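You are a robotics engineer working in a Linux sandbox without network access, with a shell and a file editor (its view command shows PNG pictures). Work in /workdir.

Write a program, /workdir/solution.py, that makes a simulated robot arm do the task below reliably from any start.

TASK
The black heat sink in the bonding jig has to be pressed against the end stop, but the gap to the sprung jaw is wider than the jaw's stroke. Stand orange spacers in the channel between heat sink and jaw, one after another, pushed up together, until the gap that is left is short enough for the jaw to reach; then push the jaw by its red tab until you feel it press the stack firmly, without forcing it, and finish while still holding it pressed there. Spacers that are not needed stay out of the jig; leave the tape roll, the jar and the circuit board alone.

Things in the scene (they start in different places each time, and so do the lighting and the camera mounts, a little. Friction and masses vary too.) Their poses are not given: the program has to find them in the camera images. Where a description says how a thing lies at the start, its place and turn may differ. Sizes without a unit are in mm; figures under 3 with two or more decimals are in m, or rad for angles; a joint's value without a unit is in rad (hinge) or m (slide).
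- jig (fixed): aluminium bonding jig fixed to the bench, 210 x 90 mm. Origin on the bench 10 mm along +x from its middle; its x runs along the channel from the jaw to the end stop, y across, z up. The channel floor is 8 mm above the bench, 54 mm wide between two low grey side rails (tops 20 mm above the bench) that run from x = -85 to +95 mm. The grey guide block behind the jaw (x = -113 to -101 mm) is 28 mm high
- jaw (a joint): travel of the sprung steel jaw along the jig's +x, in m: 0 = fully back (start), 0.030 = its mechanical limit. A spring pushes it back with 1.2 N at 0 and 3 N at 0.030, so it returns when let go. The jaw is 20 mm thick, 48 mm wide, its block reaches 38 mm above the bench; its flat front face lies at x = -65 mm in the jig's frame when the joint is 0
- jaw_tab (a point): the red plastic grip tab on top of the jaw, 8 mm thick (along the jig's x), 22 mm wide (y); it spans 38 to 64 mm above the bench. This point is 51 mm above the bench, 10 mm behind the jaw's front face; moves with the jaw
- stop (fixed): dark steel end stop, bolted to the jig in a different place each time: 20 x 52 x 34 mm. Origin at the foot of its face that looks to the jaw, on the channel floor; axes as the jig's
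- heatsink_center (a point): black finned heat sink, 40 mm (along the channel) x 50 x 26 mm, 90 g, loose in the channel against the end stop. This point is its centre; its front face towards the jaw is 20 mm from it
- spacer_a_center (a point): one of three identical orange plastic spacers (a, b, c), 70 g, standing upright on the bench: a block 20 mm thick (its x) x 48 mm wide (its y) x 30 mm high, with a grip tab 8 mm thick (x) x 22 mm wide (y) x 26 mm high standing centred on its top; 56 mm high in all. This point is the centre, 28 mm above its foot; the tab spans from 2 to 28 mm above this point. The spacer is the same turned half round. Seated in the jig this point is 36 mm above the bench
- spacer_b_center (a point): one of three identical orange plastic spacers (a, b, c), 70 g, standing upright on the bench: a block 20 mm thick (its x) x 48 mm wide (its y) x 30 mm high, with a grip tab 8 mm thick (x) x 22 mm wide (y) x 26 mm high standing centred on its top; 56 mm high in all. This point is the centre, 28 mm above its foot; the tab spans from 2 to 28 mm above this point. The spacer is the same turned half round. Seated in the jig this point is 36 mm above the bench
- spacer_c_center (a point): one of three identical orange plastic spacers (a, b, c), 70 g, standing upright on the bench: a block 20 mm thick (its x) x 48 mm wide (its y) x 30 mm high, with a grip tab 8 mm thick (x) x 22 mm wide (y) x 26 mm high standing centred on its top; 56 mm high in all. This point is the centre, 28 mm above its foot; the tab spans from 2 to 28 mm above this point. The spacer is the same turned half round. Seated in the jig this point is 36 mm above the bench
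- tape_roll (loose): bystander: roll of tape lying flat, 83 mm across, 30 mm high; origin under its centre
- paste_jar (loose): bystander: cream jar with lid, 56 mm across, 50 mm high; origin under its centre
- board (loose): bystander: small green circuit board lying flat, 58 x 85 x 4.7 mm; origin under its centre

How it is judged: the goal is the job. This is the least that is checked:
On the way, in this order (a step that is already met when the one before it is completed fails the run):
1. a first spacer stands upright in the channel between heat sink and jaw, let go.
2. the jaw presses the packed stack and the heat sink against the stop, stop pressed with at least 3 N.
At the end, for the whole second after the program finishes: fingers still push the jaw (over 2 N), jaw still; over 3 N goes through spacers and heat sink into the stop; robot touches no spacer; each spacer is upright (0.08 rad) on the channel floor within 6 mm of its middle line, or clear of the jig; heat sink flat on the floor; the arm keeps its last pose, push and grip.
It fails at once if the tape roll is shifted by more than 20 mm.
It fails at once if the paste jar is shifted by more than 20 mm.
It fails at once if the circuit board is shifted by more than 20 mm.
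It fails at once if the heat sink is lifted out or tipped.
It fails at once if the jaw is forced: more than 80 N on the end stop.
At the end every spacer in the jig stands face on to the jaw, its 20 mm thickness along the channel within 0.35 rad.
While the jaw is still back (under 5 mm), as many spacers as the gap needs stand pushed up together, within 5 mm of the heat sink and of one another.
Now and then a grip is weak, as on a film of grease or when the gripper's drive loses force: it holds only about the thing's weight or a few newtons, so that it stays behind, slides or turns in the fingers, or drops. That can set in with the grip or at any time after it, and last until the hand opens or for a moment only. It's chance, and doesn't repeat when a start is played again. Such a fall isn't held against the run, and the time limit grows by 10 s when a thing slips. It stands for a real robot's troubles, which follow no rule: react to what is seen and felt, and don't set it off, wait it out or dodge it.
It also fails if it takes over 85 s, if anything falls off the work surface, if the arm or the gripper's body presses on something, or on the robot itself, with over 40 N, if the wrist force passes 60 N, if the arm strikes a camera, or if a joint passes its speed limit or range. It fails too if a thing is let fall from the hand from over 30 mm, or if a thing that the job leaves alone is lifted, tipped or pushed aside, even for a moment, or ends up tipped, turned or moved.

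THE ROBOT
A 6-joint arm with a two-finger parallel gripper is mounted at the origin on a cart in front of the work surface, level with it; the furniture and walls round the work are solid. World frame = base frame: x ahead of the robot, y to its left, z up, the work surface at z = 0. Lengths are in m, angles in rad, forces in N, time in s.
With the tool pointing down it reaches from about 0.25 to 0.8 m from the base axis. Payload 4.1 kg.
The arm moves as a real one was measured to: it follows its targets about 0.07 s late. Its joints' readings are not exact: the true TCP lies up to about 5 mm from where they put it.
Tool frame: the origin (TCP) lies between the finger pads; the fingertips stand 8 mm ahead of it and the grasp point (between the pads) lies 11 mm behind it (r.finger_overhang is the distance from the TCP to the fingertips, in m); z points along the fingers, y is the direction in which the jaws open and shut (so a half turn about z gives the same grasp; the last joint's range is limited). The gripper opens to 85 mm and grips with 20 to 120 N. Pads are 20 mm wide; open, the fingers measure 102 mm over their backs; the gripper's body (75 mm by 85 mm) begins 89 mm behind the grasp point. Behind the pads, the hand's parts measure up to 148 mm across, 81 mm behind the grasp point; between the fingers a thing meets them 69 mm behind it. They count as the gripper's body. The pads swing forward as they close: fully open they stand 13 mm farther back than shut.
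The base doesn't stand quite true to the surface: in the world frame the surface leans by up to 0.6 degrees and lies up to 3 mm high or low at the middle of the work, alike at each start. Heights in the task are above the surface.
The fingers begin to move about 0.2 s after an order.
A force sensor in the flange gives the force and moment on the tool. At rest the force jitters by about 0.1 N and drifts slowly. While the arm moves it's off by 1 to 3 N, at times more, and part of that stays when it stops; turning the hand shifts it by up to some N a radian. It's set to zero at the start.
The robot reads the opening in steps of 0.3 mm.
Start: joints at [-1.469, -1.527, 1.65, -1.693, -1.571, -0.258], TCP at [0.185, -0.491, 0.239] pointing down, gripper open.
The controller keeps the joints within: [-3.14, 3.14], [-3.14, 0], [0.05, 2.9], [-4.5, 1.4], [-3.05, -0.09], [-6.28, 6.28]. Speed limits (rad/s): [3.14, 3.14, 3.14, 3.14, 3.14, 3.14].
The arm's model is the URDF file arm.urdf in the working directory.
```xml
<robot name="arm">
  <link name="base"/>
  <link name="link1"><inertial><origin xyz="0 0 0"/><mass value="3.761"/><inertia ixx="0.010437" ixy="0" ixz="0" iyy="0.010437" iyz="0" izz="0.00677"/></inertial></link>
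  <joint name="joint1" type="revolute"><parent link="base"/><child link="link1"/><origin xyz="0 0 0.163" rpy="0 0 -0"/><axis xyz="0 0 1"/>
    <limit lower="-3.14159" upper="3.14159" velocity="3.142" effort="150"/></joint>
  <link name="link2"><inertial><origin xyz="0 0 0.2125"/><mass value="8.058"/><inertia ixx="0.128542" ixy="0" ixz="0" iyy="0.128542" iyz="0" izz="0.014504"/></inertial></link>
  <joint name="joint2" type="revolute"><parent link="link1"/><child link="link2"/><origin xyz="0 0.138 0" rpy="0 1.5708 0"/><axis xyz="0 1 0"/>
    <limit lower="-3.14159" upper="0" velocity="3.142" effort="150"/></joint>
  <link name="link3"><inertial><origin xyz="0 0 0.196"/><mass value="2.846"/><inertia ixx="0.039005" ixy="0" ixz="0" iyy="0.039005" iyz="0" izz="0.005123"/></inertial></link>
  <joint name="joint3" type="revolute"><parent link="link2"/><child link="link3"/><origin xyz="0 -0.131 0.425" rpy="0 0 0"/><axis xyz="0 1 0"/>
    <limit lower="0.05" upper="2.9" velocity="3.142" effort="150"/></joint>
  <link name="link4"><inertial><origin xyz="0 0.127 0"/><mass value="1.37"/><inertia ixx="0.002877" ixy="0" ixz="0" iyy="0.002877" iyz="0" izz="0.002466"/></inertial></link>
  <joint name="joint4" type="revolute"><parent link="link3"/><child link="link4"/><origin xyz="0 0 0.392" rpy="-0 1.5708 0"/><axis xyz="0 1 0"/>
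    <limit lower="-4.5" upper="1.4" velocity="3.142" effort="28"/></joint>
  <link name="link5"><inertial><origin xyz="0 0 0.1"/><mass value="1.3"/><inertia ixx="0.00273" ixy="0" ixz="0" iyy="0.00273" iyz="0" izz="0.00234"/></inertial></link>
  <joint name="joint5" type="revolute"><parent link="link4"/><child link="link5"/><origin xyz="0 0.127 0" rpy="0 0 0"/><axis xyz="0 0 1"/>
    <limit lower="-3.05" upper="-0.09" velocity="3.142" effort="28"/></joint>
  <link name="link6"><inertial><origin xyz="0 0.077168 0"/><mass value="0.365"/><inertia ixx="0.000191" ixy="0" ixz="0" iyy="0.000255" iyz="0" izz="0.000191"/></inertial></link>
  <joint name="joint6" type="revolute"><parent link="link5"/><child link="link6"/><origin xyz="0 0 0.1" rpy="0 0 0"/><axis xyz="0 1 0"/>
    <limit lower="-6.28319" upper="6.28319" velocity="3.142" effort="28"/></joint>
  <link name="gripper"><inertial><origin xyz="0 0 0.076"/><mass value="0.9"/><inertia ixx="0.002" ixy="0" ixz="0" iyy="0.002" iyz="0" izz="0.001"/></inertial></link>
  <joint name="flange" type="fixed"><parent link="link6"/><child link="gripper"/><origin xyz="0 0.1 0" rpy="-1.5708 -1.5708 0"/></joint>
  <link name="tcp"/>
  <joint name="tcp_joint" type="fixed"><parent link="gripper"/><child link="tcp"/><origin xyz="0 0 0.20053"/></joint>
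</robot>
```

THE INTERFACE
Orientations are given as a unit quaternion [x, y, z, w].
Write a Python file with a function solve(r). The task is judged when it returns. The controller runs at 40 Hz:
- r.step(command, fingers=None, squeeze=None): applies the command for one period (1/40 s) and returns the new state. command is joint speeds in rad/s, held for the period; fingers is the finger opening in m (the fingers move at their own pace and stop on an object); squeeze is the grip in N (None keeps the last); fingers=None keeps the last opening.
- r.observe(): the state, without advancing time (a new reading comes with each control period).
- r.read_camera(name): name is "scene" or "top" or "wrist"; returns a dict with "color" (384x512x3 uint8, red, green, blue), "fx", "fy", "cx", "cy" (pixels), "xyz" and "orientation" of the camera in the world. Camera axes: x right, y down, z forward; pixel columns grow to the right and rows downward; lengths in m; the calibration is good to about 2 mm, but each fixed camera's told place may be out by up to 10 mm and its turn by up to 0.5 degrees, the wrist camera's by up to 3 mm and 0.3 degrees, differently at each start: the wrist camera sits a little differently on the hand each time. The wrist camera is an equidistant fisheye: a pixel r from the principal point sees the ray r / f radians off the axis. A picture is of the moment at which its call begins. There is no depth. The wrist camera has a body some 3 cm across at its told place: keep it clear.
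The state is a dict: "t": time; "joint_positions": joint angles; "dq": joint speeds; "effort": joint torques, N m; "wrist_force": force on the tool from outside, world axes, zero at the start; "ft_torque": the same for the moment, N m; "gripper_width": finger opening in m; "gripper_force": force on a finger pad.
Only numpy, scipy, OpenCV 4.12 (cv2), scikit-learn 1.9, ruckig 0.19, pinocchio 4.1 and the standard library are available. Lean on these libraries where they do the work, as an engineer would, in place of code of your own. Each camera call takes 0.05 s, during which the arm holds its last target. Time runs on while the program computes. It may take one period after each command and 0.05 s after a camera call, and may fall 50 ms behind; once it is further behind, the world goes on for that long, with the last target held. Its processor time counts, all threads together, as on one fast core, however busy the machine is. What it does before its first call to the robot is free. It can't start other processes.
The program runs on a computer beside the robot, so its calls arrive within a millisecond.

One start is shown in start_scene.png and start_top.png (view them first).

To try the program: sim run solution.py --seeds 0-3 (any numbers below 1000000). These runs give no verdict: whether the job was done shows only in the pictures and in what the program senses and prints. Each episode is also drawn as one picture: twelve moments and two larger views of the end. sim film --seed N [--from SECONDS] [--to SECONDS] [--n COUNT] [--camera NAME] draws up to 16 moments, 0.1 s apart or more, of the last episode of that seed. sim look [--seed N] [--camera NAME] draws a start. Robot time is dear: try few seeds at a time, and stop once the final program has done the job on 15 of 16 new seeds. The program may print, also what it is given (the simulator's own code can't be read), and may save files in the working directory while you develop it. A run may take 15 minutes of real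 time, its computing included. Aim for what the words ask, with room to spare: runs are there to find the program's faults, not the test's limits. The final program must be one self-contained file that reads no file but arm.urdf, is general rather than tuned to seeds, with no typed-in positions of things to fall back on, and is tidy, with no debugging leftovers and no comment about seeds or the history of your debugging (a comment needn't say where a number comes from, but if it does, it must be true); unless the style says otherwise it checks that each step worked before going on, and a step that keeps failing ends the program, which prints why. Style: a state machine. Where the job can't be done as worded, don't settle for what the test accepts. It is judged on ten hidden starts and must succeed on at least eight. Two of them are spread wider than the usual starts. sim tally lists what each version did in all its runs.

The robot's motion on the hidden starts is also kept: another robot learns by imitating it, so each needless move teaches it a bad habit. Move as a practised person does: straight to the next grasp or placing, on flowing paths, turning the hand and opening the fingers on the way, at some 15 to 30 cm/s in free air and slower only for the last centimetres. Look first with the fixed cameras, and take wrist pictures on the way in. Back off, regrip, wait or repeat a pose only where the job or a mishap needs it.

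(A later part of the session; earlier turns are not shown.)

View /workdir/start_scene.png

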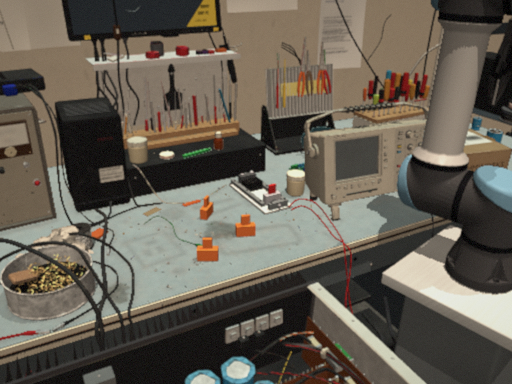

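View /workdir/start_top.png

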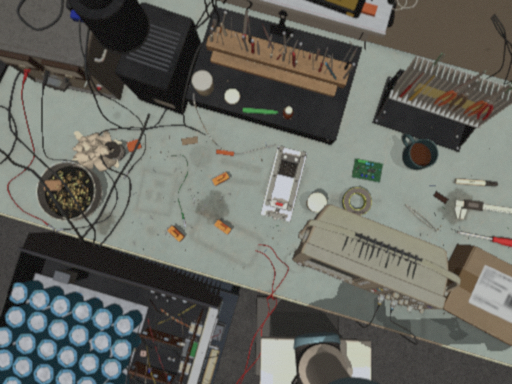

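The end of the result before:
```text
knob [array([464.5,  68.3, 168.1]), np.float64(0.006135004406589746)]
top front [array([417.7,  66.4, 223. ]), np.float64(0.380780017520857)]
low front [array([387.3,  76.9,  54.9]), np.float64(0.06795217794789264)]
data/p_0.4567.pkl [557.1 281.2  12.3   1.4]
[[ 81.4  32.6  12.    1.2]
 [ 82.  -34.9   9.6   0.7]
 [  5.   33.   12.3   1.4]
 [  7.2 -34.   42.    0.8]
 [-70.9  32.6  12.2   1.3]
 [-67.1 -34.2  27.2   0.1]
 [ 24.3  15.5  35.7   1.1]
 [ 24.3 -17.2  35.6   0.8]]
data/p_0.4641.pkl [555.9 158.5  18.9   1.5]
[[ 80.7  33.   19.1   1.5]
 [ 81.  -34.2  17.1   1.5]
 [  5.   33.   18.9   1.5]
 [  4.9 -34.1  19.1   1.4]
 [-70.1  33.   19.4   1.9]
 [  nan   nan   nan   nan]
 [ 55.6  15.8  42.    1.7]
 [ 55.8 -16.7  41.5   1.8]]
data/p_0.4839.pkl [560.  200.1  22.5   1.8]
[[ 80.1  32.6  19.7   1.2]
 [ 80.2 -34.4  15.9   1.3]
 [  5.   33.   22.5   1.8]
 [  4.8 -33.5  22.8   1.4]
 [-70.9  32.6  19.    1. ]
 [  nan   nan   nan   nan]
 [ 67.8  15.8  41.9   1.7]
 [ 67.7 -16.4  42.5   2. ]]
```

```bash
cd /workdir; cat > dev/part1.py <<'E'
"""Pack spacers into the bonding jig, then press the jaw against them.

The top camera gives a rough map of the bench. Wrist pictures taken on the way
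in refine it: the jig from its screws, the spacers from their outlines. A held
spacer and the jig are measured in one picture, so that errors of the camera
mount and of the joint readings cancel. Contacts are made by feel.

Lengths are in m, angles in rad, forces in N, times in s.
"""
import itertools
from collections import deque, namedtuple

import cv2
import numpy as np
import pinocchio as pin
import ruckig
from scipy.optimize import least_squares

MM = 1e-3
PERIOD = 1 / 40
UP = np.array([0.0, 0.0, 1.0])


# ------------------------------------------------------------------ geometry

def box(x, y, z):
    """Lower and upper corner of a box whose three ranges are given in mm."""
    return np.sort(np.array([x, y, z], float).T, axis=0) * MM


def frame(xyz=(0, 0, 0), yaw=0.0, pitch=0.0, roll=0.0):
    return pin.SE3(pin.rpy.rpyToMatrix(roll, pitch, yaw), np.array(xyz, float))


def to_world(pose, points):
    return np.asarray(points) @ pose.rotation.T + pose.translation


def to_local(pose, points):
    return (np.asarray(points) - pose.translation) @ pose.rotation


def yaw_of(pose):
    return np.arctan2(pose.rotation[1, 0], pose.rotation[0, 0])


def tilt_of(pose):
    return np.arccos(np.clip(pose.rotation[2, 2], -1, 1))


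def fold(angle):
    """The smallest turn that equals this one but for half turns."""
    return (angle + np.pi / 2) % np.pi - np.pi / 2


def unit(vectors):
    return vectors / np.linalg.norm(vectors, axis=-1, keepdims=True)


def grid(xs, ys, z):
    return np.stack(np.broadcast_arrays(xs[:, None], ys[None, :], z), axis=-1)


def first_hit(eye, points, solids):
    """Where each ray from the eye first meets a solid (1 = at its point, inf = never)."""
    nearest = np.full(len(points), np.inf)
    for pose, corners in solids:
        start = to_local(pose, eye)
        crossings = (corners - start)[:, None] / (to_local(pose, points) - start + 1e-12)
        enter, leave = crossings.min(0).max(1), crossings.max(0).min(1)
        nearest = np.where((enter < leave) & (enter > 0), np.minimum(nearest, enter), nearest)
    return nearest


def edge_samples(boxes, spacing=2.5 * MM):
    """Points along the boxes' edges, with the normals of the two faces that meet there."""
    samples = []
    for corners, axis, a, b in itertools.product(boxes, range(3), (0, 1), (0, 1)):
        i, j = (axis + 1) % 3, (axis + 2) % 3
        low, high = corners[:, axis] + [2 * MM, -2 * MM]
        for along in np.linspace(low, high, int((high - low) / spacing) + 2):
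            sample = np.zeros((3, 3))
            sample[0, [axis, i, j]] = along, corners[a, i], corners[b, j]
            sample[1, i], sample[2, j] = 2 * a - 1, 2 * b - 1
            samples.append(sample)
    return np.array(samples).transpose(1, 0, 2)


# A spacer's frame has its origin under the middle of its foot.
SPACER_THICKNESS = 20 * MM
SPACER_BOXES = [box((-10, 10), (-24, 24), (0, 30)), box((-4, 4), (-11, 11), (30, 56))]
SPACER_EDGES = edge_samples(SPACER_BOXES)
SPACER_MIDDLE = np.array([0, 0, 19]) * MM

# The jig, in its own frame.
FLOOR = 8 * MM
JAW_FACE = -65 * MM
JAW_STROKE = 30 * MM
JAW_TAB = np.array([-75, 0, 64]) * MM       # middle of the tab's top
JAW_TAB_BACK = -79 * MM
SINK_LENGTH = 40 * MM
JIG_PLATE = box((-115, 95), (-45, 45), (0, 8))
JIG_BOXES = [JIG_PLATE,
             box((-85, 95), (27, 39), (8, 20)), box((-85, 95), (-39, -27), (8, 20)),
             box((-85, -65), (-24, 24), (8, 38)), box((-79, -71), (-11, 11), (38, 64)),
             box((-113, -101), (-28, 28), (8, 28))]
SINK_AND_STOP = [box((-40, 0), (-25, 25), (8, 34)), box((0, 20), (-26, 26), (8, 42))]
RAIL_SCREWS = np.array([(x, y, 20.5) for x in (-70, 5, 80) for y in (-33, 33)]) * MM
STOP_BOLTS = np.array([(10, -16, 45), (10, 16, 45)]) * MM      # from the stop's face


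def spacer_solids(poses):
    return [(pose, corners) for pose in poses for corners in SPACER_BOXES]


def hand_solids(tool, opening):
    """Boxes, a little oversize, round the parts of the hand that the wrist camera sees."""
    half = opening / MM / 2
    parts = [box((-40, 40), (-48, 48), (-150, -80))]
    for side in (-1, 1):
        parts.append(box((-14, 14), (side * (half - 3), side * (half + 12)), (-45, 10)))
        parts.append(box((-22, 22), (side * (half - 3), side * 80), (-120, -28)))
    return [(tool, corners) for corners in parts]


class Jig:
    """The jig's pose, and the x of the stop's face in its frame."""

    def __init__(self, pose, stop):
        self.pose, self.stop = pose, stop

    @property
    def sink_face(self):
        return self.stop - SINK_LENGTH

    @property
    def gap(self):
        return self.sink_face - JAW_FACE

    def solids(self):
        at_stop = self.pose * frame((self.stop, 0, 0))
        return [(self.pose, b) for b in JIG_BOXES] + [(at_stop, b) for b in SINK_AND_STOP]


# -------------------------------------------------------------------- vision

WORK_X, WORK_Y = (0.30, 0.78), (-0.05, 0.60)    # the open part of the bench, which is searched
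BENCH_COLOUR = np.array([120, 135, 132], np.float32)


class View:
    """One picture with its camera model, colour-balanced on the bench."""

    def __init__(self, shot, fisheye=False, hand=()):
        self.image, self.fisheye, self.hand = shot["color"], fisheye, list(hand)
        self.pose = pin.XYZQUATToSE3(np.r_[shot["xyz"], shot["orientation"]])
        self.eye = np.array(shot["xyz"], float)
        self.focal = np.array([shot["fx"], shot["fy"]])
        self.centre = np.array([shot["cx"], shot["cy"]])
        bench = grid(np.linspace(*WORK_X, 25), np.linspace(*WORK_Y, 25), 0.0).reshape(-1, 3)
        self.gain = np.ones(3, np.float32)
        self.gain = BENCH_COLOUR / np.median(self.sample(bench[self.sees(bench)][None])[0], axis=0)

    def project(self, points):
        p = to_local(self.pose, points)
        if self.fisheye:
            radius = np.hypot(p[..., :1], p[..., 1:2]) + 1e-12
            return p[..., :2] / radius * np.arctan2(radius, p[..., 2:]) * self.focal + self.centre
        return p[..., :2] / p[..., 2:] * self.focal + self.centre

    def sample(self, points):
        """The colours at a two-dimensional array of world points."""
        pixels = self.project(points).astype(np.float32)
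        colours = cv2.remap(self.image, pixels, None, cv2.INTER_LINEAR,
                            borderMode=cv2.BORDER_REPLICATE)
        return colours * self.gain

    def sees(self, points, solids=()):
        """Which points lie in the picture, hidden neither by the hand nor by the solids."""
        pixels = self.project(points)
        inside = ((pixels > 4) & (pixels < np.array(self.image.shape[1::-1]) - 5)).all(axis=1)
        return inside & (first_hit(self.eye, points, self.hand + list(solids)) > 0.99)


def is_orange(colours):
    r, g, b = np.moveaxis(colours, -1, 0)
    return (r - b > 0.125 * (r + g + b + 40)) & (g - b > 0.16 * (r - b)) & (g - b < 0.82 * (r - b))


def redness(colours):
    r, g, b = np.moveaxis(colours, -1, 0)
    return (r - g - np.abs(g - b)) / (r + g + b + 40)


def log_brightness(colours):
    return np.log(colours @ np.ones(3, np.float32) + 40)


def peaks(score, floor, radius):
    """Indices of the local maxima above the floor, the highest first."""
    highest = cv2.dilate(score, np.ones((2 * radius + 1,) * 2, np.uint8))
    found = np.argwhere((score >= highest) & (score > floor))
    return [tuple(index) for index in found[np.argsort(-score[tuple(found.T)])]]


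def survey_jig(view, step=2 * MM):
    """The jig, roughly: a red tab, then a light channel, then a black heat sink."""
    points = grid(np.arange(*WORK_X, step), np.arange(*WORK_Y, step), JAW_TAB[2])
    red = cv2.GaussianBlur(redness(view.sample(points)), (0, 0), 2)
    xs = np.arange(JAW_FACE, 0.1, step)
    strip = grid(xs, np.linspace(-28, 28, 15) * MM, 30 * MM) - JAW_TAB * [1, 1, 0]
    length = round(SINK_LENGTH / step)
    best, jig = 0.5, None
    for index in peaks(red, 0.06, 8)[:5]:
        tab = points[index] * [1, 1, 0]
        yaws = np.arange(-np.pi, np.pi, 0.04)
        strips = np.concatenate([to_world(frame(tab, yaw), strip) for yaw in yaws])
        light = log_brightness(view.sample(strips)).mean(axis=1).reshape(len(yaws), -1)
        total = np.cumsum(light, axis=1)
        faces = np.arange(12, len(xs) - length)
        channel = (total[:, faces - 1] - total[:, faces - 11]) / 10
        sink = (total[:, faces + length - 1] - total[:, faces - 1]) / length
        contrast = channel - sink
        turn, face = np.unravel_index(contrast.argmax(), contrast.shape)
        if contrast[turn, face] > best:
            best = contrast[turn, face]
            pose = frame(tab, yaws[turn]) * frame((-JAW_TAB[0], 0, 0))
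            jig = Jig(pose, xs[faces[face]] + SINK_LENGTH)
    return jig


def survey_spacers(view, step=2 * MM):
    """Rough poses of the standing spacers: orange patches with their footprint."""
    points = grid(np.arange(*WORK_X, step), np.arange(*WORK_Y, step), 25 * MM)
    orange = is_orange(view.sample(points)).astype(np.float32)
    patch = grid(np.arange(-18, 19) * step, np.arange(-18, 19) * step, 0.0)
    yaws = np.arange(-np.pi / 2, np.pi / 2, np.pi / 24)
    scores = []
    for yaw in yaws:
        outside = (np.abs(to_local(frame(yaw=yaw), patch)) - SPACER_BOXES[0][1])[..., :2].max(-1)
        body, rim = outside < 0, (outside > 3 * MM) & (outside < 8 * MM)
        scores.append(cv2.filter2D(orange, -1, body / body.sum() - rim / rim.sum()))
    scores = np.array(scores)
    poses = []
    for i, j in peaks(scores.max(axis=0), 0.72, 10):
        pose = frame(points[i, j] * [1, 1, 0], yaws[scores[:, i, j].argmax()])
        if all(np.linalg.norm(pose.translation - p.translation) > 20 * MM for p in poses):
            poses.append(pose)
    return poses[:3]


def spot_map(image, sigma):
    """How much each pixel looks like the middle of a dark round spot; lines score nothing."""
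    smooth = cv2.GaussianBlur(image, (0, 0), sigma)
    xx, yy, xy = (cv2.Sobel(smooth, -1, *order, scale=sigma ** 2 / 4)
                  for order in ((2, 0), (0, 2), (1, 1)))
    return (xx + yy) / 2 - np.hypot((xx - yy) / 2, xy)


def spot_near(spots, points, index, reach, floor):
    """The world point of the spot within reach of the index, or None."""
    low = np.maximum(np.array(index) - reach, 1)
    window = spots[:-1, :-1][low[0]:index[0] + reach + 1, low[1]:index[1] + reach + 1]
    i, j = low + np.unravel_index(window.argmax(), window.shape)
    around = spots[i - 1:i + 2, j - 1:j + 2]
    if spots[i, j] < max(floor, around.max()):
        return None
    weights = np.maximum(around - 0.6 * spots[i, j], 0)
    return np.tensordot(weights, points[i - 1:i + 2, j - 1:j + 2]) / weights.sum()


def fit_jig(view, jig, spacers, reach):
    """The jig from its rail screws and stop bolts, sought within reach; None if not found."""
    margin = round(reach / MM) + 12
    xs, ys = np.arange(-70 - margin, 81 + margin) * MM, np.arange(-33 - margin, 34 + margin) * MM
    points = to_world(jig.pose, grid(xs, ys, RAIL_SCREWS[0, 2]))
    spots = spot_map(log_brightness(view.sample(points)), 2.0)
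    screws = RAIL_SCREWS[view.sees(to_world(jig.pose, RAIL_SCREWS),
                                   spacer_solids(spacers) + jig.solids())]

    # Slide and turn the pattern of screws over the spots.
    blurred = cv2.GaussianBlur(cv2.dilate(np.clip(spots, 0, 0.06), None), (0, 0), 1)
    size, best, guesses = 2 * (margin - 11) + 1, 0, []
    for turn in np.arange(-0.12, 0.13, 0.02):
        cells = to_world(frame(yaw=turn), screws)[:, :2] - [xs[0], ys[0]]
        cells = np.round(cells / MM).astype(int)
        score = sum((blurred[i:i + size, j:j + size] for i, j in cells - size // 2), np.zeros(1))
        if score.max() > best:
            best = score.max()
            guesses = cells - size // 2 + np.unravel_index(score.argmax(), score.shape)
    pairs = [(screw, spot_near(spots, points, cell, 3, 0.02)) for screw, cell in zip(screws, guesses)]
    pairs = [pair for pair in pairs if pair[1] is not None]
    if len(pairs) < 3:
        return None
    model, seen = np.array(pairs).transpose(1, 0, 2)
    pixels = view.project(seen)

    def misfit(x):
        error = view.project(to_world(jig.pose * frame(x[:3] * MM, x[3] / 100), model)) - pixels
        return np.r_[error.ravel(), x[2] / 15]

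    start = np.r_[(to_local(jig.pose, seen) - model).mean(axis=0) / MM, 0]
    x = least_squares(misfit, start, method="lm").x
    fit = least_squares(misfit, x, loss="cauchy", f_scale=0.4, max_nfev=6)
    if np.sum(np.hypot(*fit.fun[:-1].reshape(-1, 2).T) < 0.9) < min(4, len(screws)):
        return None
    pose = jig.pose * frame(fit.x[:3] * MM, fit.x[3] / 100)
    return Jig(pose, find_stop(view, Jig(pose, jig.stop), spacers))


def find_stop(view, jig, spacers):
    """The x of the stop's face from its two bright bolts; the old value if they don't show."""
    bolts = STOP_BOLTS + [jig.stop, 0, 0]
    points = grid(bolts[0, 0] + np.arange(-20, 21) * MM, np.arange(-30, 31) * MM, bolts[0, 2])
    spots = spot_map(-log_brightness(view.sample(to_world(jig.pose, points))), 3.0)
    columns = np.round(bolts[:, 1] / MM).astype(int) + 30
    row = 8 + spots[8:-8, columns].min(axis=1).argmax()
    found = [spot_near(spots, points, (row, column), 2, 0.04) for column in columns]
    if not view.sees(to_world(jig.pose, bolts), spacer_solids(spacers)).all() \
            or any(spot is None for spot in found):
        return jig.stop
    return np.mean(found, axis=0)[0] - STOP_BOLTS[0, 0]


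def match_outline(view, pose, others, solids, reach):
    """Pair the visible points of a spacer's outline with the orange edge within reach (pixels).

    Returns the points, the normals of the planes through the eye and the edge found
    (per pixel), each point's distance to its plane (pixels), and the count of visible points.
    """
    local, face_a, face_b = SPACER_EDGES
    to_eye = to_local(pose, view.eye) - local
    rim = (np.sum(to_eye * face_a, axis=1) > 0) != (np.sum(to_eye * face_b, axis=1) > 0)
    points = to_world(pose, local[rim])
    along = np.cross(face_a[rim], face_b[rim])
    along *= np.sign(np.sum(np.cross(along, to_eye[rim]) * (face_a + face_b)[rim], axis=1))[:, None]
    along = along @ pose.rotation.T
    pixel = np.linalg.norm(points - view.eye, axis=1, keepdims=True) / view.focal[0]
    outward = unit(np.cross(along, view.eye - points) + 1e-12) * pixel
    beside = points + 2.5 * outward
    free = np.isinf(first_hit(view.eye, beside, spacer_solids([pose, *others])))
    visible = free & view.sees(points - outward, solids) & view.sees(beside)
    if not visible.any():
        return np.zeros((0, 3)), np.zeros((0, 3)), np.zeros(0), 0
    points, along, pixel, outward = (a[visible] for a in (points, along, pixel, outward))

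    steps = np.arange(-reach - 2, reach + 4)
    colours = view.sample(points[:, None] + steps[:, None] * outward[:, None])
    orange = is_orange(colours)
    edges = orange[:, 1:-4] & orange[:, 2:-3] & ~orange[:, 3:-2] & ~orange[:, 4:-1]
    nearest = np.where(edges, np.abs(steps[2:-3] + 0.5), np.inf).argmin(axis=1)
    across = colours[np.arange(len(points))[:, None], nearest[:, None] + np.arange(6)]
    warmth = across[..., 0] - across[..., 2]
    inner, outer = warmth[:, :3].max(axis=1, keepdims=True), warmth[:, -1:]
    cover = np.clip((warmth[:, 1:5] - outer) / np.maximum(inner - outer, 1), 0, 1)
    offsets = steps[nearest] + 0.5 + np.clip(cover.sum(axis=1), 1, 3)

    found = edges.any(axis=1)
    targets = points + offsets[:, None] * outward
    normals = unit(np.cross(along, view.eye - targets)) / pixel
    distances = np.sum(normals * (targets - points), axis=1)
    return points[found], normals[found], distances[found], len(points)


# How far a spacer may be from where it is expected: along and about the world's x, y and z.
STANDING = np.array([10 * MM, 10 * MM, 1.5 * MM, 0.003, 0.003, 0.3])
HELD = np.array([4 * MM, 4 * MM, 3 * MM, 0.03, 0.03, 0.2])
ANYHOW = np.array([20 * MM, 20 * MM, 20 * MM, 0.5, 0.5, 0.5])


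def fit_spacer(views, pose, freedom, others, solids, reaches=(10, 5, 3)):
    """Fit a spacer's outline to the pictures: its pose, and the share of the outline that fits."""
    moved, share = np.zeros(6), 0.0
    for reach in reaches:
        matches = [match_outline(view, pose, others, solids, reach) for view in views]
        points, normals, distances = (np.concatenate([m[k] for m in matches]) for k in range(3))
        if len(points) < 8:
            return pose, 0.0
        pivot = to_world(pose, SPACER_MIDDLE)
        slopes = np.c_[normals, np.cross(points - pivot, normals)] * freedom
        matrix, wanted = np.r_[slopes, np.eye(6)], np.r_[distances, -moved]
        fit = least_squares(lambda x: matrix @ x - wanted, np.zeros(6), lambda x: matrix,
                            loss="soft_l1", f_scale=reach / 6, max_nfev=8)
        moved += fit.x
        shift, turn = np.split(fit.x * freedom, 2)
        pose = pin.SE3(pin.exp3(turn), pivot + shift) * frame(-pivot) * pose
        share = np.sum(np.abs(fit.fun[:-6]) < 1.2) / sum(m[3] for m in matches)
    return pose, share
E
cat > dev/viz.py <<'E'
import numpy as np,cv2
def draw(S,view,solids,k=3,col=(0,255,0),im=None):
    if im is None: im=cv2.resize(view.image,None,fx=k,fy=k,interpolation=cv2.INTER_CUBIC)
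    for pose,c in solids:
        P=S.to_world(pose,S.edge_samples([c],.003)[0])
        P=P[S.first_hit(view.eye,P,solids)>.995]
        for u,v in (view.project(P)+.5)*k-.5: cv2.circle(im,(int(round(u)),int(round(v))),0,col,-1)
    return im
E
cat > dev/t1.py <<'E'
import sys,pickle,glob,time;sys.path.insert(0,'dev')
import numpy as np,cv2,part1 as S,viz,pinocchio as pin
from probe import fk
np.set_printoptions(precision=1,suppress=True,linewidth=200)
for i in range(12):
    d=pickle.load(open(f'data/s{i}.pkl','rb'));t=time.process_time();v=S.View(d['top']);j=S.survey_jig(v);t1=time.process_time();sp=S.survey_spacers(v)
    print(i,j.pose.translation*1e3,round(S.yaw_of(j.pose),2),round(j.gap*1e3),[(p.translation[:2]*1e3,round(float(S.yaw_of(p)),2)) for p in sp],round(t1-t,3),round(time.process_time()-t1,3))
ims=[]
for f in sorted(glob.glob('data/p_*')):
    pics,log=pickle.load(open(f,'rb'));v=S.View(pics[0]);j=S.survey_jig(v);sp=S.survey_spacers(v);print(f)
    for k in range(2,9):
        p=pics[k];t=time.process_time();v=S.View(p,True,S.hand_solids(fk(p['s']['joint_positions']),p['s']['gripper_width']))
        j2=S.fit_jig(v,j,sp,.03 if k==2 else .008);t1=time.process_time()
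        if j2:
            if k==2: sp=[S.frame(j2.pose.translation-j.pose.translation)*s for s in sp]
            j=j2;print(k,j.pose.translation*1e3,round(S.yaw_of(j.pose),4),round(j.gap*1e3,2),round(t1-t,3))
        else: print(k,'none')
        if k<6:
          for n in range(3):
            t=time.process_time();q,sh=S.fit_spacer([v],sp[n],S.STANDING*[1,1,4,1,1,1],sp[:n]+sp[n+1:],j.solids())
            print('      ',n,q.translation*1e3,round(S.yaw_of(q),3),round(sh,2),round(time.process_time()-t,3))
            if sh>.6:sp[n]=q
        if k in(5,7):ims.append(viz.draw(S,v,j.solids()+S.spacer_solids(sp)+v.hand)[150:1000,350:1150])
cv2.imwrite('pics/a.png',np.hstack([np.vstack(ims[i:i+2]) for i in (0,2)])[...,::-1])
E
OMP_NUM_THREADS=1 python dev/t1.py
```

View /workdir/pics/a.png

```text
0 [776.4 522.6   0. ] -0.26 124 [(array([462., 424.]), 0.26), (array([620., 298.]), -1.57), (array([532., 334.]), 1.18)] 0.719 0.761
1 [760.4 534.6   0. ] -0.26 124 [(array([530., 458.]), 0.52), (array([478., 422.]), 0.13), (array([408., 386.]), -0.13)] 0.17 0.786
2 [776.4 526.6   0. ] -0.26 124 [(array([602., 288.]), 0.13), (array([578., 386.]), -0.92), (array([504., 356.]), 0.13)] 0.168 0.837
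3 [769.2 517.5   0. ] -0.22 124 [(array([528., 326.]), -0.26), (array([488., 380.]), -0.79), (array([476., 298.]), 0.13)] 0.177 0.84
4 [762.4 520.6   0. ] -0.26 124 [(array([408., 326.]), 1.18), (array([540., 366.]), -0.39), (array([570., 302.]), -0.65)] 0.138 0.813
5 [768.4 518.6   0. ] -0.26 124 [(array([612., 282.]), -1.57), (array([480., 410.]), 0.65), (array([452., 348.]), 0.26)] 1.136 1.307
6 [766.4 518.6   0. ] -0.26 124 [(array([526., 436.]), 0.0), (array([626., 296.]), -1.57), (array([468., 294.]), -1.31)] 0.157 0.773
7 [768.4 522.6   0. ] -0.26 124 [(array([590., 384.]), 0.52), (array([480., 436.]), 0.65), (array([496., 358.]), 1.31)] 0.132 0.745
8 [766.4 518.6   0. ] -0.26 124 [(array([568., 356.]), 0.26), (array([412., 358.]), -1.57), (array([476., 360.]), 0.0)] 0.101 0.773
9 [780.4 524.6   0. ] -0.26 124 [(array([624., 318.]), 1.31), (array([442., 376.]), -0.39), (array([542., 376.]), -0.13)] 0.184 1.141
10 [768.4 526.6   0. ] -0.26 124 [(array([442., 388.]), 0.79), (array([474., 434.]), 1.05), (array([556., 456.]), 0.92)] 0.27 1.093
11 [754.4 520.6   0. ] -0.26 124 [(array([458., 442.]), 0.79), (array([464., 366.]), -1.18), (array([538., 414.]), -0.79)] 0.168 0.778
data/p_0.4567.pkl
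2 none
       0 [466.4 453.5 -19.5] 0.732 0.95 0.019
       1 [475.1 372.2 -12. ] -1.112 0.9 0.016
       2 [549.  425.5 -20.6] -0.797 0.88 0.017
3 none
       0 [466.4 453.5 -19.5] 0.732 0.0 0.003
       1 [472.8 378.4 -26.2] -1.135 0.9 0.017
       2 [549.7 427.6 -22.2] -0.812 0.89 0.015
4 none
       0 [466.4 453.5 -19.5] 0.732 0.0 0.003
       1 [473.8 373.4 -12.2] -1.106 0.96 0.017
       2 [548.7 423.6 -12.8] -0.816 0.91 0.018
5 none
       0 [466.4 453.5 -19.5] 0.732 0.0 0.003
       1 [473.7 373.3 -11.4] -1.1 1.0 0.015
       2 [548.5 423.3 -11.6] -0.823 1.0 0.014
6 none
7 none
8 none
data/p_0.4641.pkl
2 none
       0 [526.6 452.  -14.3] 0.104 0.9 0.018
       1 [633.4 310.2 -20.7] -1.527 0.98 0.017
       2 [464.3 304.7 -22.7] -1.265 0.98 0.017
3 none
       0 [526.  450.5 -15.4] 0.109 0.88 0.018
       1 [632.4 305.6 -11.3] -1.519 1.0 0.016
       2 [463.8 300.6 -22.5] -1.276 1.0 0.016
4 none
       0 [526.6 444.8  -9.7] 0.105 1.0 0.018
       1 [632.  301.  -10.6] -1.545 0.99 0.017
       2 [463.8 300.6 -22.5] -1.276 0.0 0.003
5 none
       0 [526.6 444.3  -7.4] 0.098 1.0 0.015
       1 [631.8 300.8  -8.5] -1.541 1.0 0.016
       2 [463.8 300.6 -22.5] -1.276 0.0 0.003
6 none
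7 none
8 none
data/p_0.4839.pkl
2 none
       0 [529.9 341.8  -6.9] -0.228 0.97 0.036
       1 [474.8 312.5 -13.3] 0.164 0.97 0.022
       2 [486.8 396.6  -9.3] -0.699 0.89 0.027
3 none
       0 [529.7 341.3  -7.7] -0.231 0.98 0.028
       1 [474.9 311.5 -12.4] 0.169 0.98 0.022
       2 [486.3 396.5 -11.1] -0.715 1.0 0.028
4 none
       0 [530.1 339.7  -5.3] -0.232 0.9 0.031
       1 [476.8 309.3  -5.1] 0.16 0.94 0.031
       2 [486.7 394.8  -7.9] -0.711 1.0 0.032
5 none
       0 [530.2 339.3  -4.3] -0.224 0.98 0.029
       1 [476.6 308.9  -4.5] 0.158 1.0 0.029
       2 [486.7 394.5  -6.7] -0.711 0.99 0.031
6 none
7 none
8 none
```

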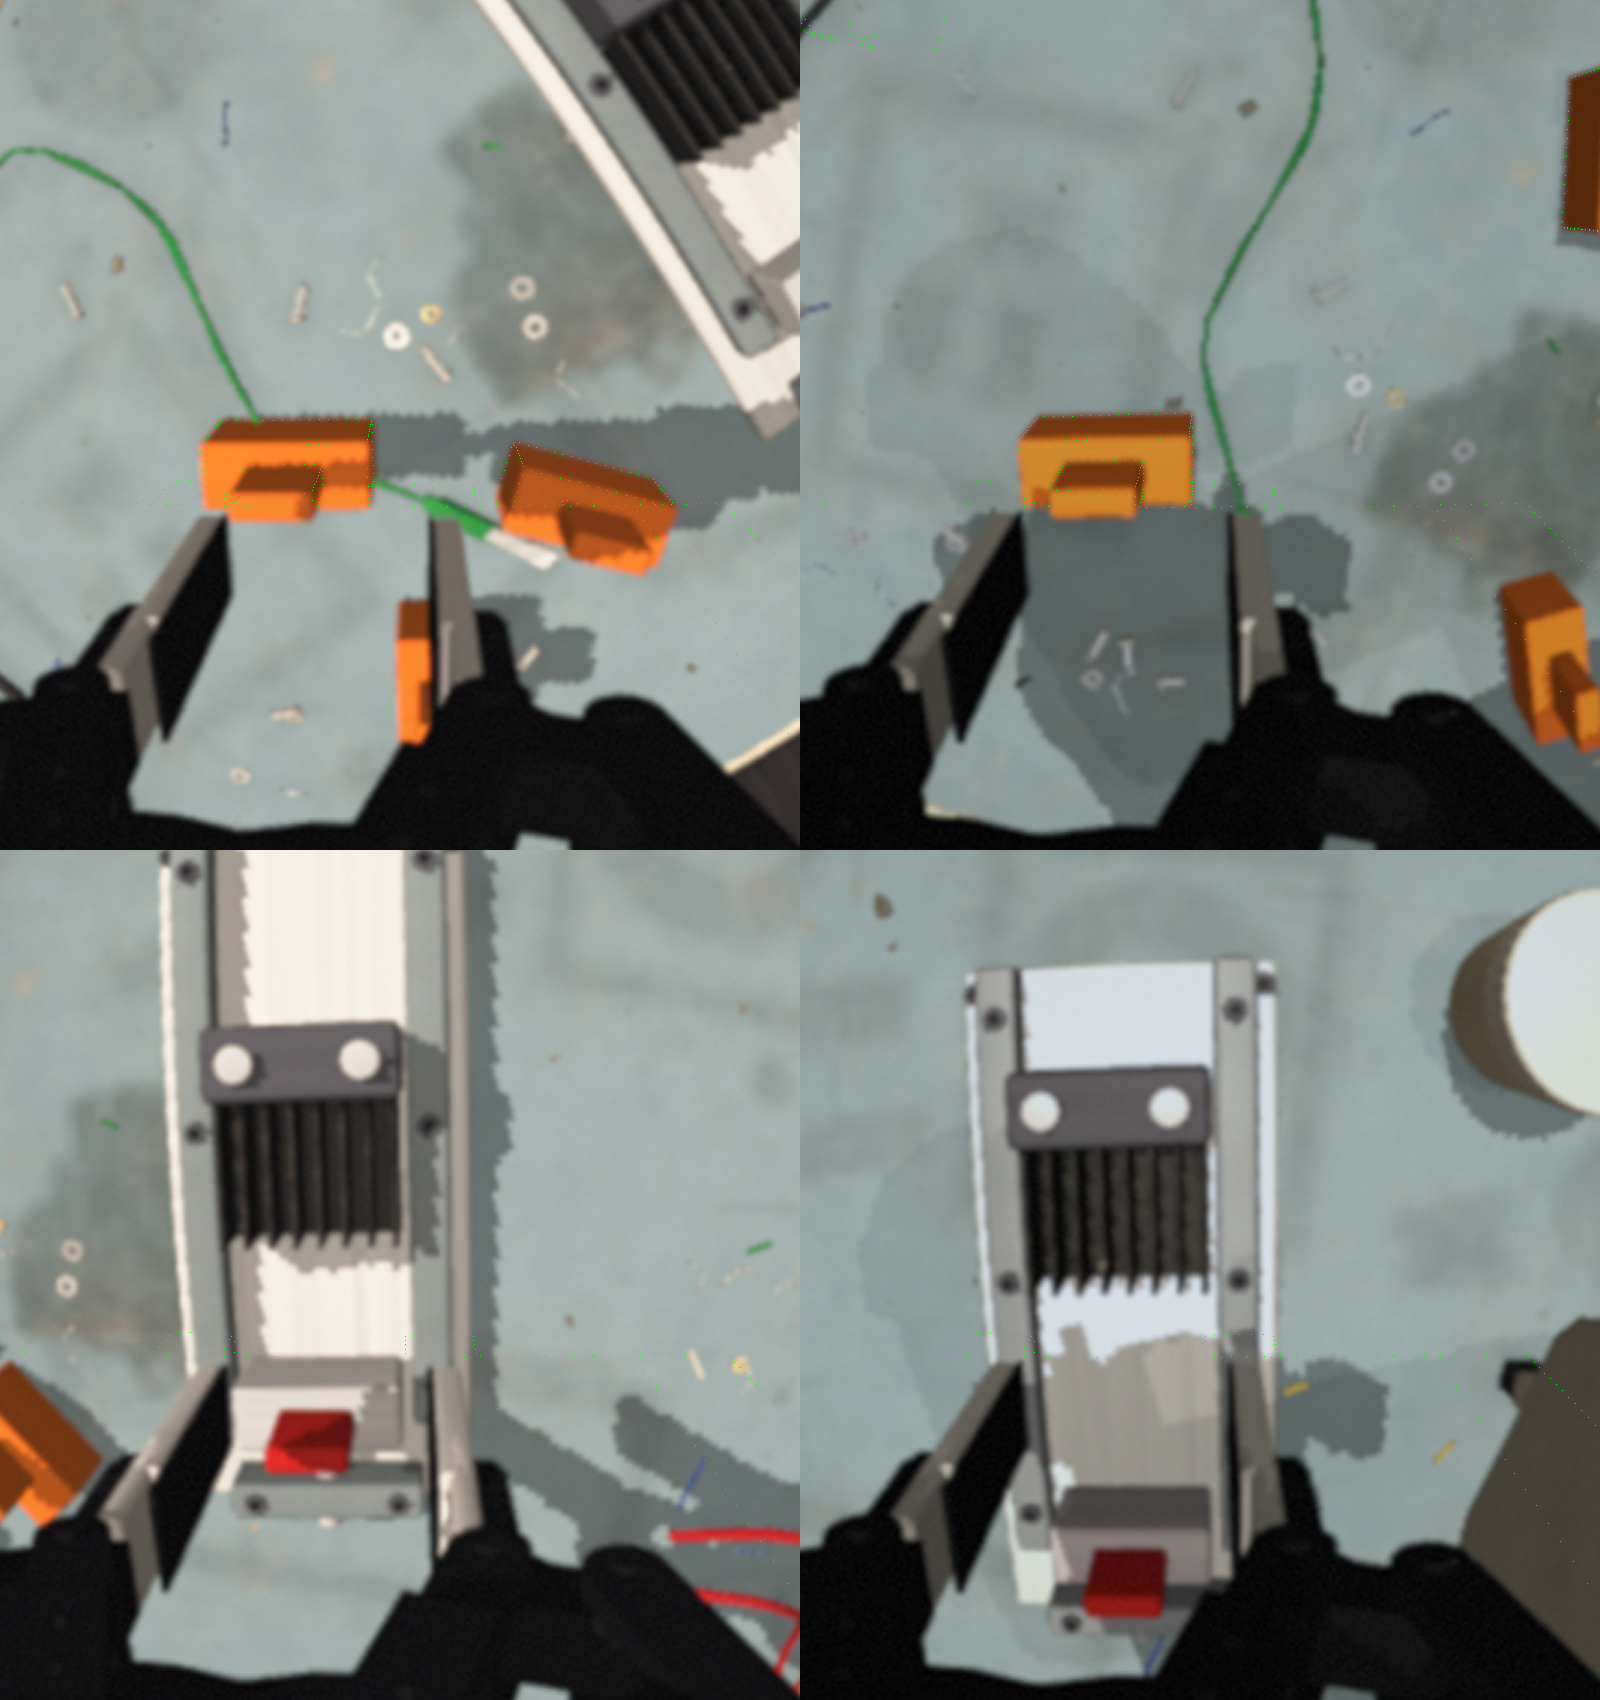

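```bash
cd /workdir; python - <<'E'
s=open('dev/part1.py').read()
a=s.index('def survey_jig');b=s.index('def spot_map')
s=s[:a]+'''def survey_jig(view, step=2 * MM):
    """The jig, roughly: a red tab, a light channel, and a black heat sink between light rails."""
    points = grid(np.arange(*WORK_X, step), np.arange(*WORK_Y, step), JAW_TAB[2])
    red = redness(view.sample(points))
    red = cv2.GaussianBlur(red, (0, 0), 2) - cv2.GaussianBlur(red, (0, 0), 6)
    xs, ys = np.arange(JAW_FACE, 0.09, step), np.array([-37, -33, -22, -8, 8, 22, 33, 37]) * MM
    strip = grid(xs, ys, 26 * MM) - JAW_TAB * [1, 1, 0]
    yaws = np.arange(-np.pi, np.pi, 0.04)
    fan = np.concatenate([to_world(frame(yaw=yaw), strip) for yaw in yaws])
    faces, length = np.arange(10, len(xs) - 20), round(SINK_LENGTH / step)
    best, jig = 0.3, None
    for index in peaks(red, 0.04, 8)[:4]:
        tab = points[index] * [1, 1, 0]
        light = log_brightness(view.sample(fan + tab)).reshape(len(yaws), len(xs), -1)
        total = np.cumsum(light, axis=1)
        before = (total[:, faces] - total[:, faces - 10]) / 10
        beyond = (total[:, faces + length] - total[:, faces]) / length
        sink = beyond[..., 2:6].mean(-1)
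        contrasts = np.array([before[..., 2:6].mean(-1), beyond[..., :2].mean(-1),
                              beyond[..., 6:].mean(-1)]) - sink
        score = np.prod(np.maximum(contrasts, 0), axis=0) ** (1 / 3)
        turn, face = np.unravel_index(score.argmax(), score.shape)
        if score[turn, face] > best:
            best = score[turn, face]
            pose = frame(tab, yaws[turn]) * frame((-JAW_TAB[0], 0, 0))
            jig = Jig(pose, xs[faces[face]] + SINK_LENGTH)
    return jig


def survey_spacers(view, step=2 * MM):
    """Rough poses of the standing spacers: orange patches shaped like their footprint."""
    points = grid(np.arange(*WORK_X, step), np.arange(*WORK_Y, step), 25 * MM)
    orange = is_orange(view.sample(points)).astype(np.float32)
    patch = grid(np.arange(-18, 19) * step, np.arange(-18, 19) * step, 0.0)
    yaws, templates = np.arange(-np.pi / 2, np.pi / 2, np.pi / 30), []
    for yaw in yaws:
        outside = (np.abs(to_local(frame(yaw=yaw), patch)) - SPACER_BOXES[0][1])[..., :2].max(-1)
        body, rim = outside < 0, (outside > 3 * MM) & (outside < 8 * MM)
        templates.append((body / body.sum() - rim / rim.sum()).ravel())
    found, shifts = [], np.array(list(itertools.product(range(-3, 4), repeat=2)))
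    for index in peaks(cv2.GaussianBlur(orange, (0, 0), 6), 0.3, 8)[:12]:
        crops = [cv2.getRectSubPix(orange, patch.shape[:2], (float(j), float(i))).ravel()
                 for i, j in index + shifts]
        scores = np.array(crops) @ np.array(templates).T
        shift, turn = np.unravel_index(scores.argmax(), scores.shape)
        if scores.max() > 0.72:
            xy = points[index][:2] + shifts[shift] * step
            found.append((scores.max(), frame((*xy, 0), yaws[turn])))
    return [pose for _, pose in sorted(found, key=lambda item: -item[0])[:3]]


'''+s[b:]
s=s.replace("warmth = across[..., 0] - across[..., 2]","warmth = across[..., 0] ** GAMMA - across[..., 2] ** GAMMA").replace("BENCH_COLOUR = np","GAMMA = 2.2\nBENCH_COLOUR = np")
open('dev/part1.py','w').write(s)
E
sed -i 's/cv2.circle(im,(int(round(u)),int(round(v))),0,col,-1)/cv2.circle(im,(int(round(u)),int(round(v))),1,col,-1)/' dev/viz.py
OMP_NUM_THREADS=1 python dev/t1.py
```

View /workdir/pics/a.png

```text
0 [534.6 198.4   0. ] -0.1 52 [(array([532., 334.]), 1.15), (array([620., 298.]), -1.57), (array([462., 424.]), 0.31)] 0.194 0.049
1 [544.9 269.4   0. ] -0.06 54 [(array([530., 456.]), 0.52), (array([408., 386.]), -0.21), (array([478., 422.]), 0.1)] 0.166 0.045
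2 [539.2 193.5   0. ] -0.22 62 [(array([602., 288.]), 0.1), (array([578., 386.]), -0.94), (array([502., 358.]), 0.1)] 0.161 0.047
3 [558.3 152.3   0. ] 0.14 82 [(array([528., 326.]), -0.21), (array([486., 380.]), -0.73), (array([476., 296.]), 0.1)] 0.161 0.044
4 [541.2 205.5   0. ] -0.22 62 [(array([408., 326.]), 1.26), (array([570., 302.]), -0.63), (array([540., 366.]), -0.52)] 0.153 0.043
5 [590.9 157.4   0. ] -0.06 34 [(array([612., 282.]), -1.57), (array([480., 410.]), 0.63), (array([452., 348.]), 0.21)] 0.147 0.038
6 [539.2 121.5   0. ] -0.22 70 [(array([526., 436.]), 0.1), (array([626., 296.]), -1.57), (array([468., 294.]), -1.26)] 0.095 0.025
7 [600.2 229.4   0. ] -0.14 48 [(array([498., 358.]), 1.26), (array([590., 384.]), 0.52), (array([480., 434.]), 0.63)] 0.096 0.026
8 [522.3 218.3   0. ] 0.14 78 [(array([568., 356.]), 0.31), (array([412., 358.]), -1.57), (array([476., 360.]), -0.0)] 0.093 0.026
9 [523.  210.4   0. ] -0.02 66 [(array([624., 318.]), 1.36), (array([542., 376.]), -0.0), (array([442., 376.]), -0.42)] 0.093 0.025
10 [548.2 249.4   0. ] -0.14 58 [(array([442., 388.]), 0.84), (array([474., 434.]), 1.05), (array([556., 458.]), 0.84)] 0.089 0.023
11 [533.2 245.5   0. ] -0.22 36 [(array([458., 442.]), 0.84), (array([464., 366.]), -1.15), (array([538., 414.]), -0.84)] 0.095 0.031
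data/p_0.4567.pkl
2 [545.6 248.1  -2.4] -0.2259 38.93 0.021
       0 [477.2 369.5  -2.9] -1.104 0.88 0.017
       1 [549.5 423.  -14.4] -0.789 0.88 0.016
       2 [469.3 448.   -8. ] 0.726 0.95 0.015
3 [544.7 251.1  -4.3] -0.2362 38.9 0.016
       0 [475.1 375.9 -16.9] -1.134 0.9 0.024
       1 [550.3 425.2 -16.2] -0.803 0.87 0.028
       2 [469.3 448.   -8. ] 0.726 0.0 0.004
4 [545.2 250.9  -3.4] -0.2212 38.9 0.027
       0 [474.7 373.1  -9.6] -1.113 0.93 0.016
       1 [549.2 422.9 -10.2] -0.815 0.9 0.015
       2 [469.3 448.   -8. ] 0.726 0.0 0.003
5 [545.3 250.8  -2.7] -0.2194 38.89 0.015
       0 [474.9 373.   -8.8] -1.104 1.0 0.014
       1 [549.2 422.7 -10.3] -0.819 1.0 0.015
       2 [469.3 448.   -8. ] 0.726 0.0 0.003
6 [544.7 248.8  -2.2] -0.223 38.85 0.015
7 [544.6 248.8  -2.4] -0.2225 38.8 0.016
8 [544.6 248.9  -2.4] -0.2235 38.77 0.014
data/p_0.4641.pkl
2 [545.  127.8   0.8] -0.2068 70.0 0.018
       0 [527.9 445.5  -1.5] 0.106 0.9 0.016
       1 [633.8 310.6 -21.7] -1.53 0.98 0.016
       2 [463.5 305.1 -24.4] -1.264 0.91 0.018
3 [545.3 128.    0.4] -0.2081 70.46 0.016
       0 [527.5 446.4  -5. ] 0.118 0.93 0.016
       1 [632.5 305.6 -10.7] -1.521 1.0 0.016
       2 [464.  300.9 -24.3] -1.274 1.0 0.017
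4 none
       0 [527.6 444.6  -6.9] 0.102 0.94 0.017
       1 [631.7 303.3  -5.8] -1.535 0.99 0.018
       2 [464.  300.9 -24.3] -1.274 0.0 0.003
5 none
       0 [527.4 444.3  -6.5] 0.094 1.0 0.018
       1 [631.5 302.9  -4.9] -1.537 1.0 0.017
       2 [464.  300.9 -24.3] -1.274 0.0 0.003
6 [543.2 125.8   2. ] -0.2037 70.38 0.014
7 [543.1 125.6   2.2] -0.2045 70.3 0.017
8 [543.  125.6   2.3] -0.2051 70.25 0.014
data/p_0.4839.pkl
2 [561.4 168.2   3.4] 0.1787 82.46 0.021
       0 [529.6 342.6  -8.1] -0.229 0.97 0.017
       1 [488.1 394.5  -4.1] -0.715 1.0 0.016
       2 [474.3 312.8 -12.8] 0.156 0.99 0.016
3 [561.8 167.1  -1. ] 0.1878 82.49 0.015
       0 [529.3 342.6 -11.1] -0.233 0.98 0.015
       1 [487.7 394.2  -4.9] -0.717 1.0 0.015
       2 [474.5 311.8 -12.3] 0.171 0.99 0.014
4 [561.8 166.9  -0.4] 0.1873 82.94 0.015
       0 [529.8 340.2  -6.6] -0.236 0.9 0.017
       1 [487.7 393.4  -4. ] -0.715 1.0 0.015
       2 [476.9 309.3  -4.3] 0.164 0.99 0.016
5 [561.6 166.8  -0.4] 0.1862 82.52 0.014
       0 [530.1 339.4  -4.2] -0.223 0.95 0.016
       1 [487.5 393.3  -4. ] -0.717 0.98 0.015
       2 [476.6 309.   -4.1] 0.156 1.0 0.014
6 [560.7 165.2   1.8] 0.1884 83.42 0.014
7 [560.6 164.8   1.6] 0.1896 82.47 0.014
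8 [560.6 164.8   1.8] 0.1896 82.53 0.016
```

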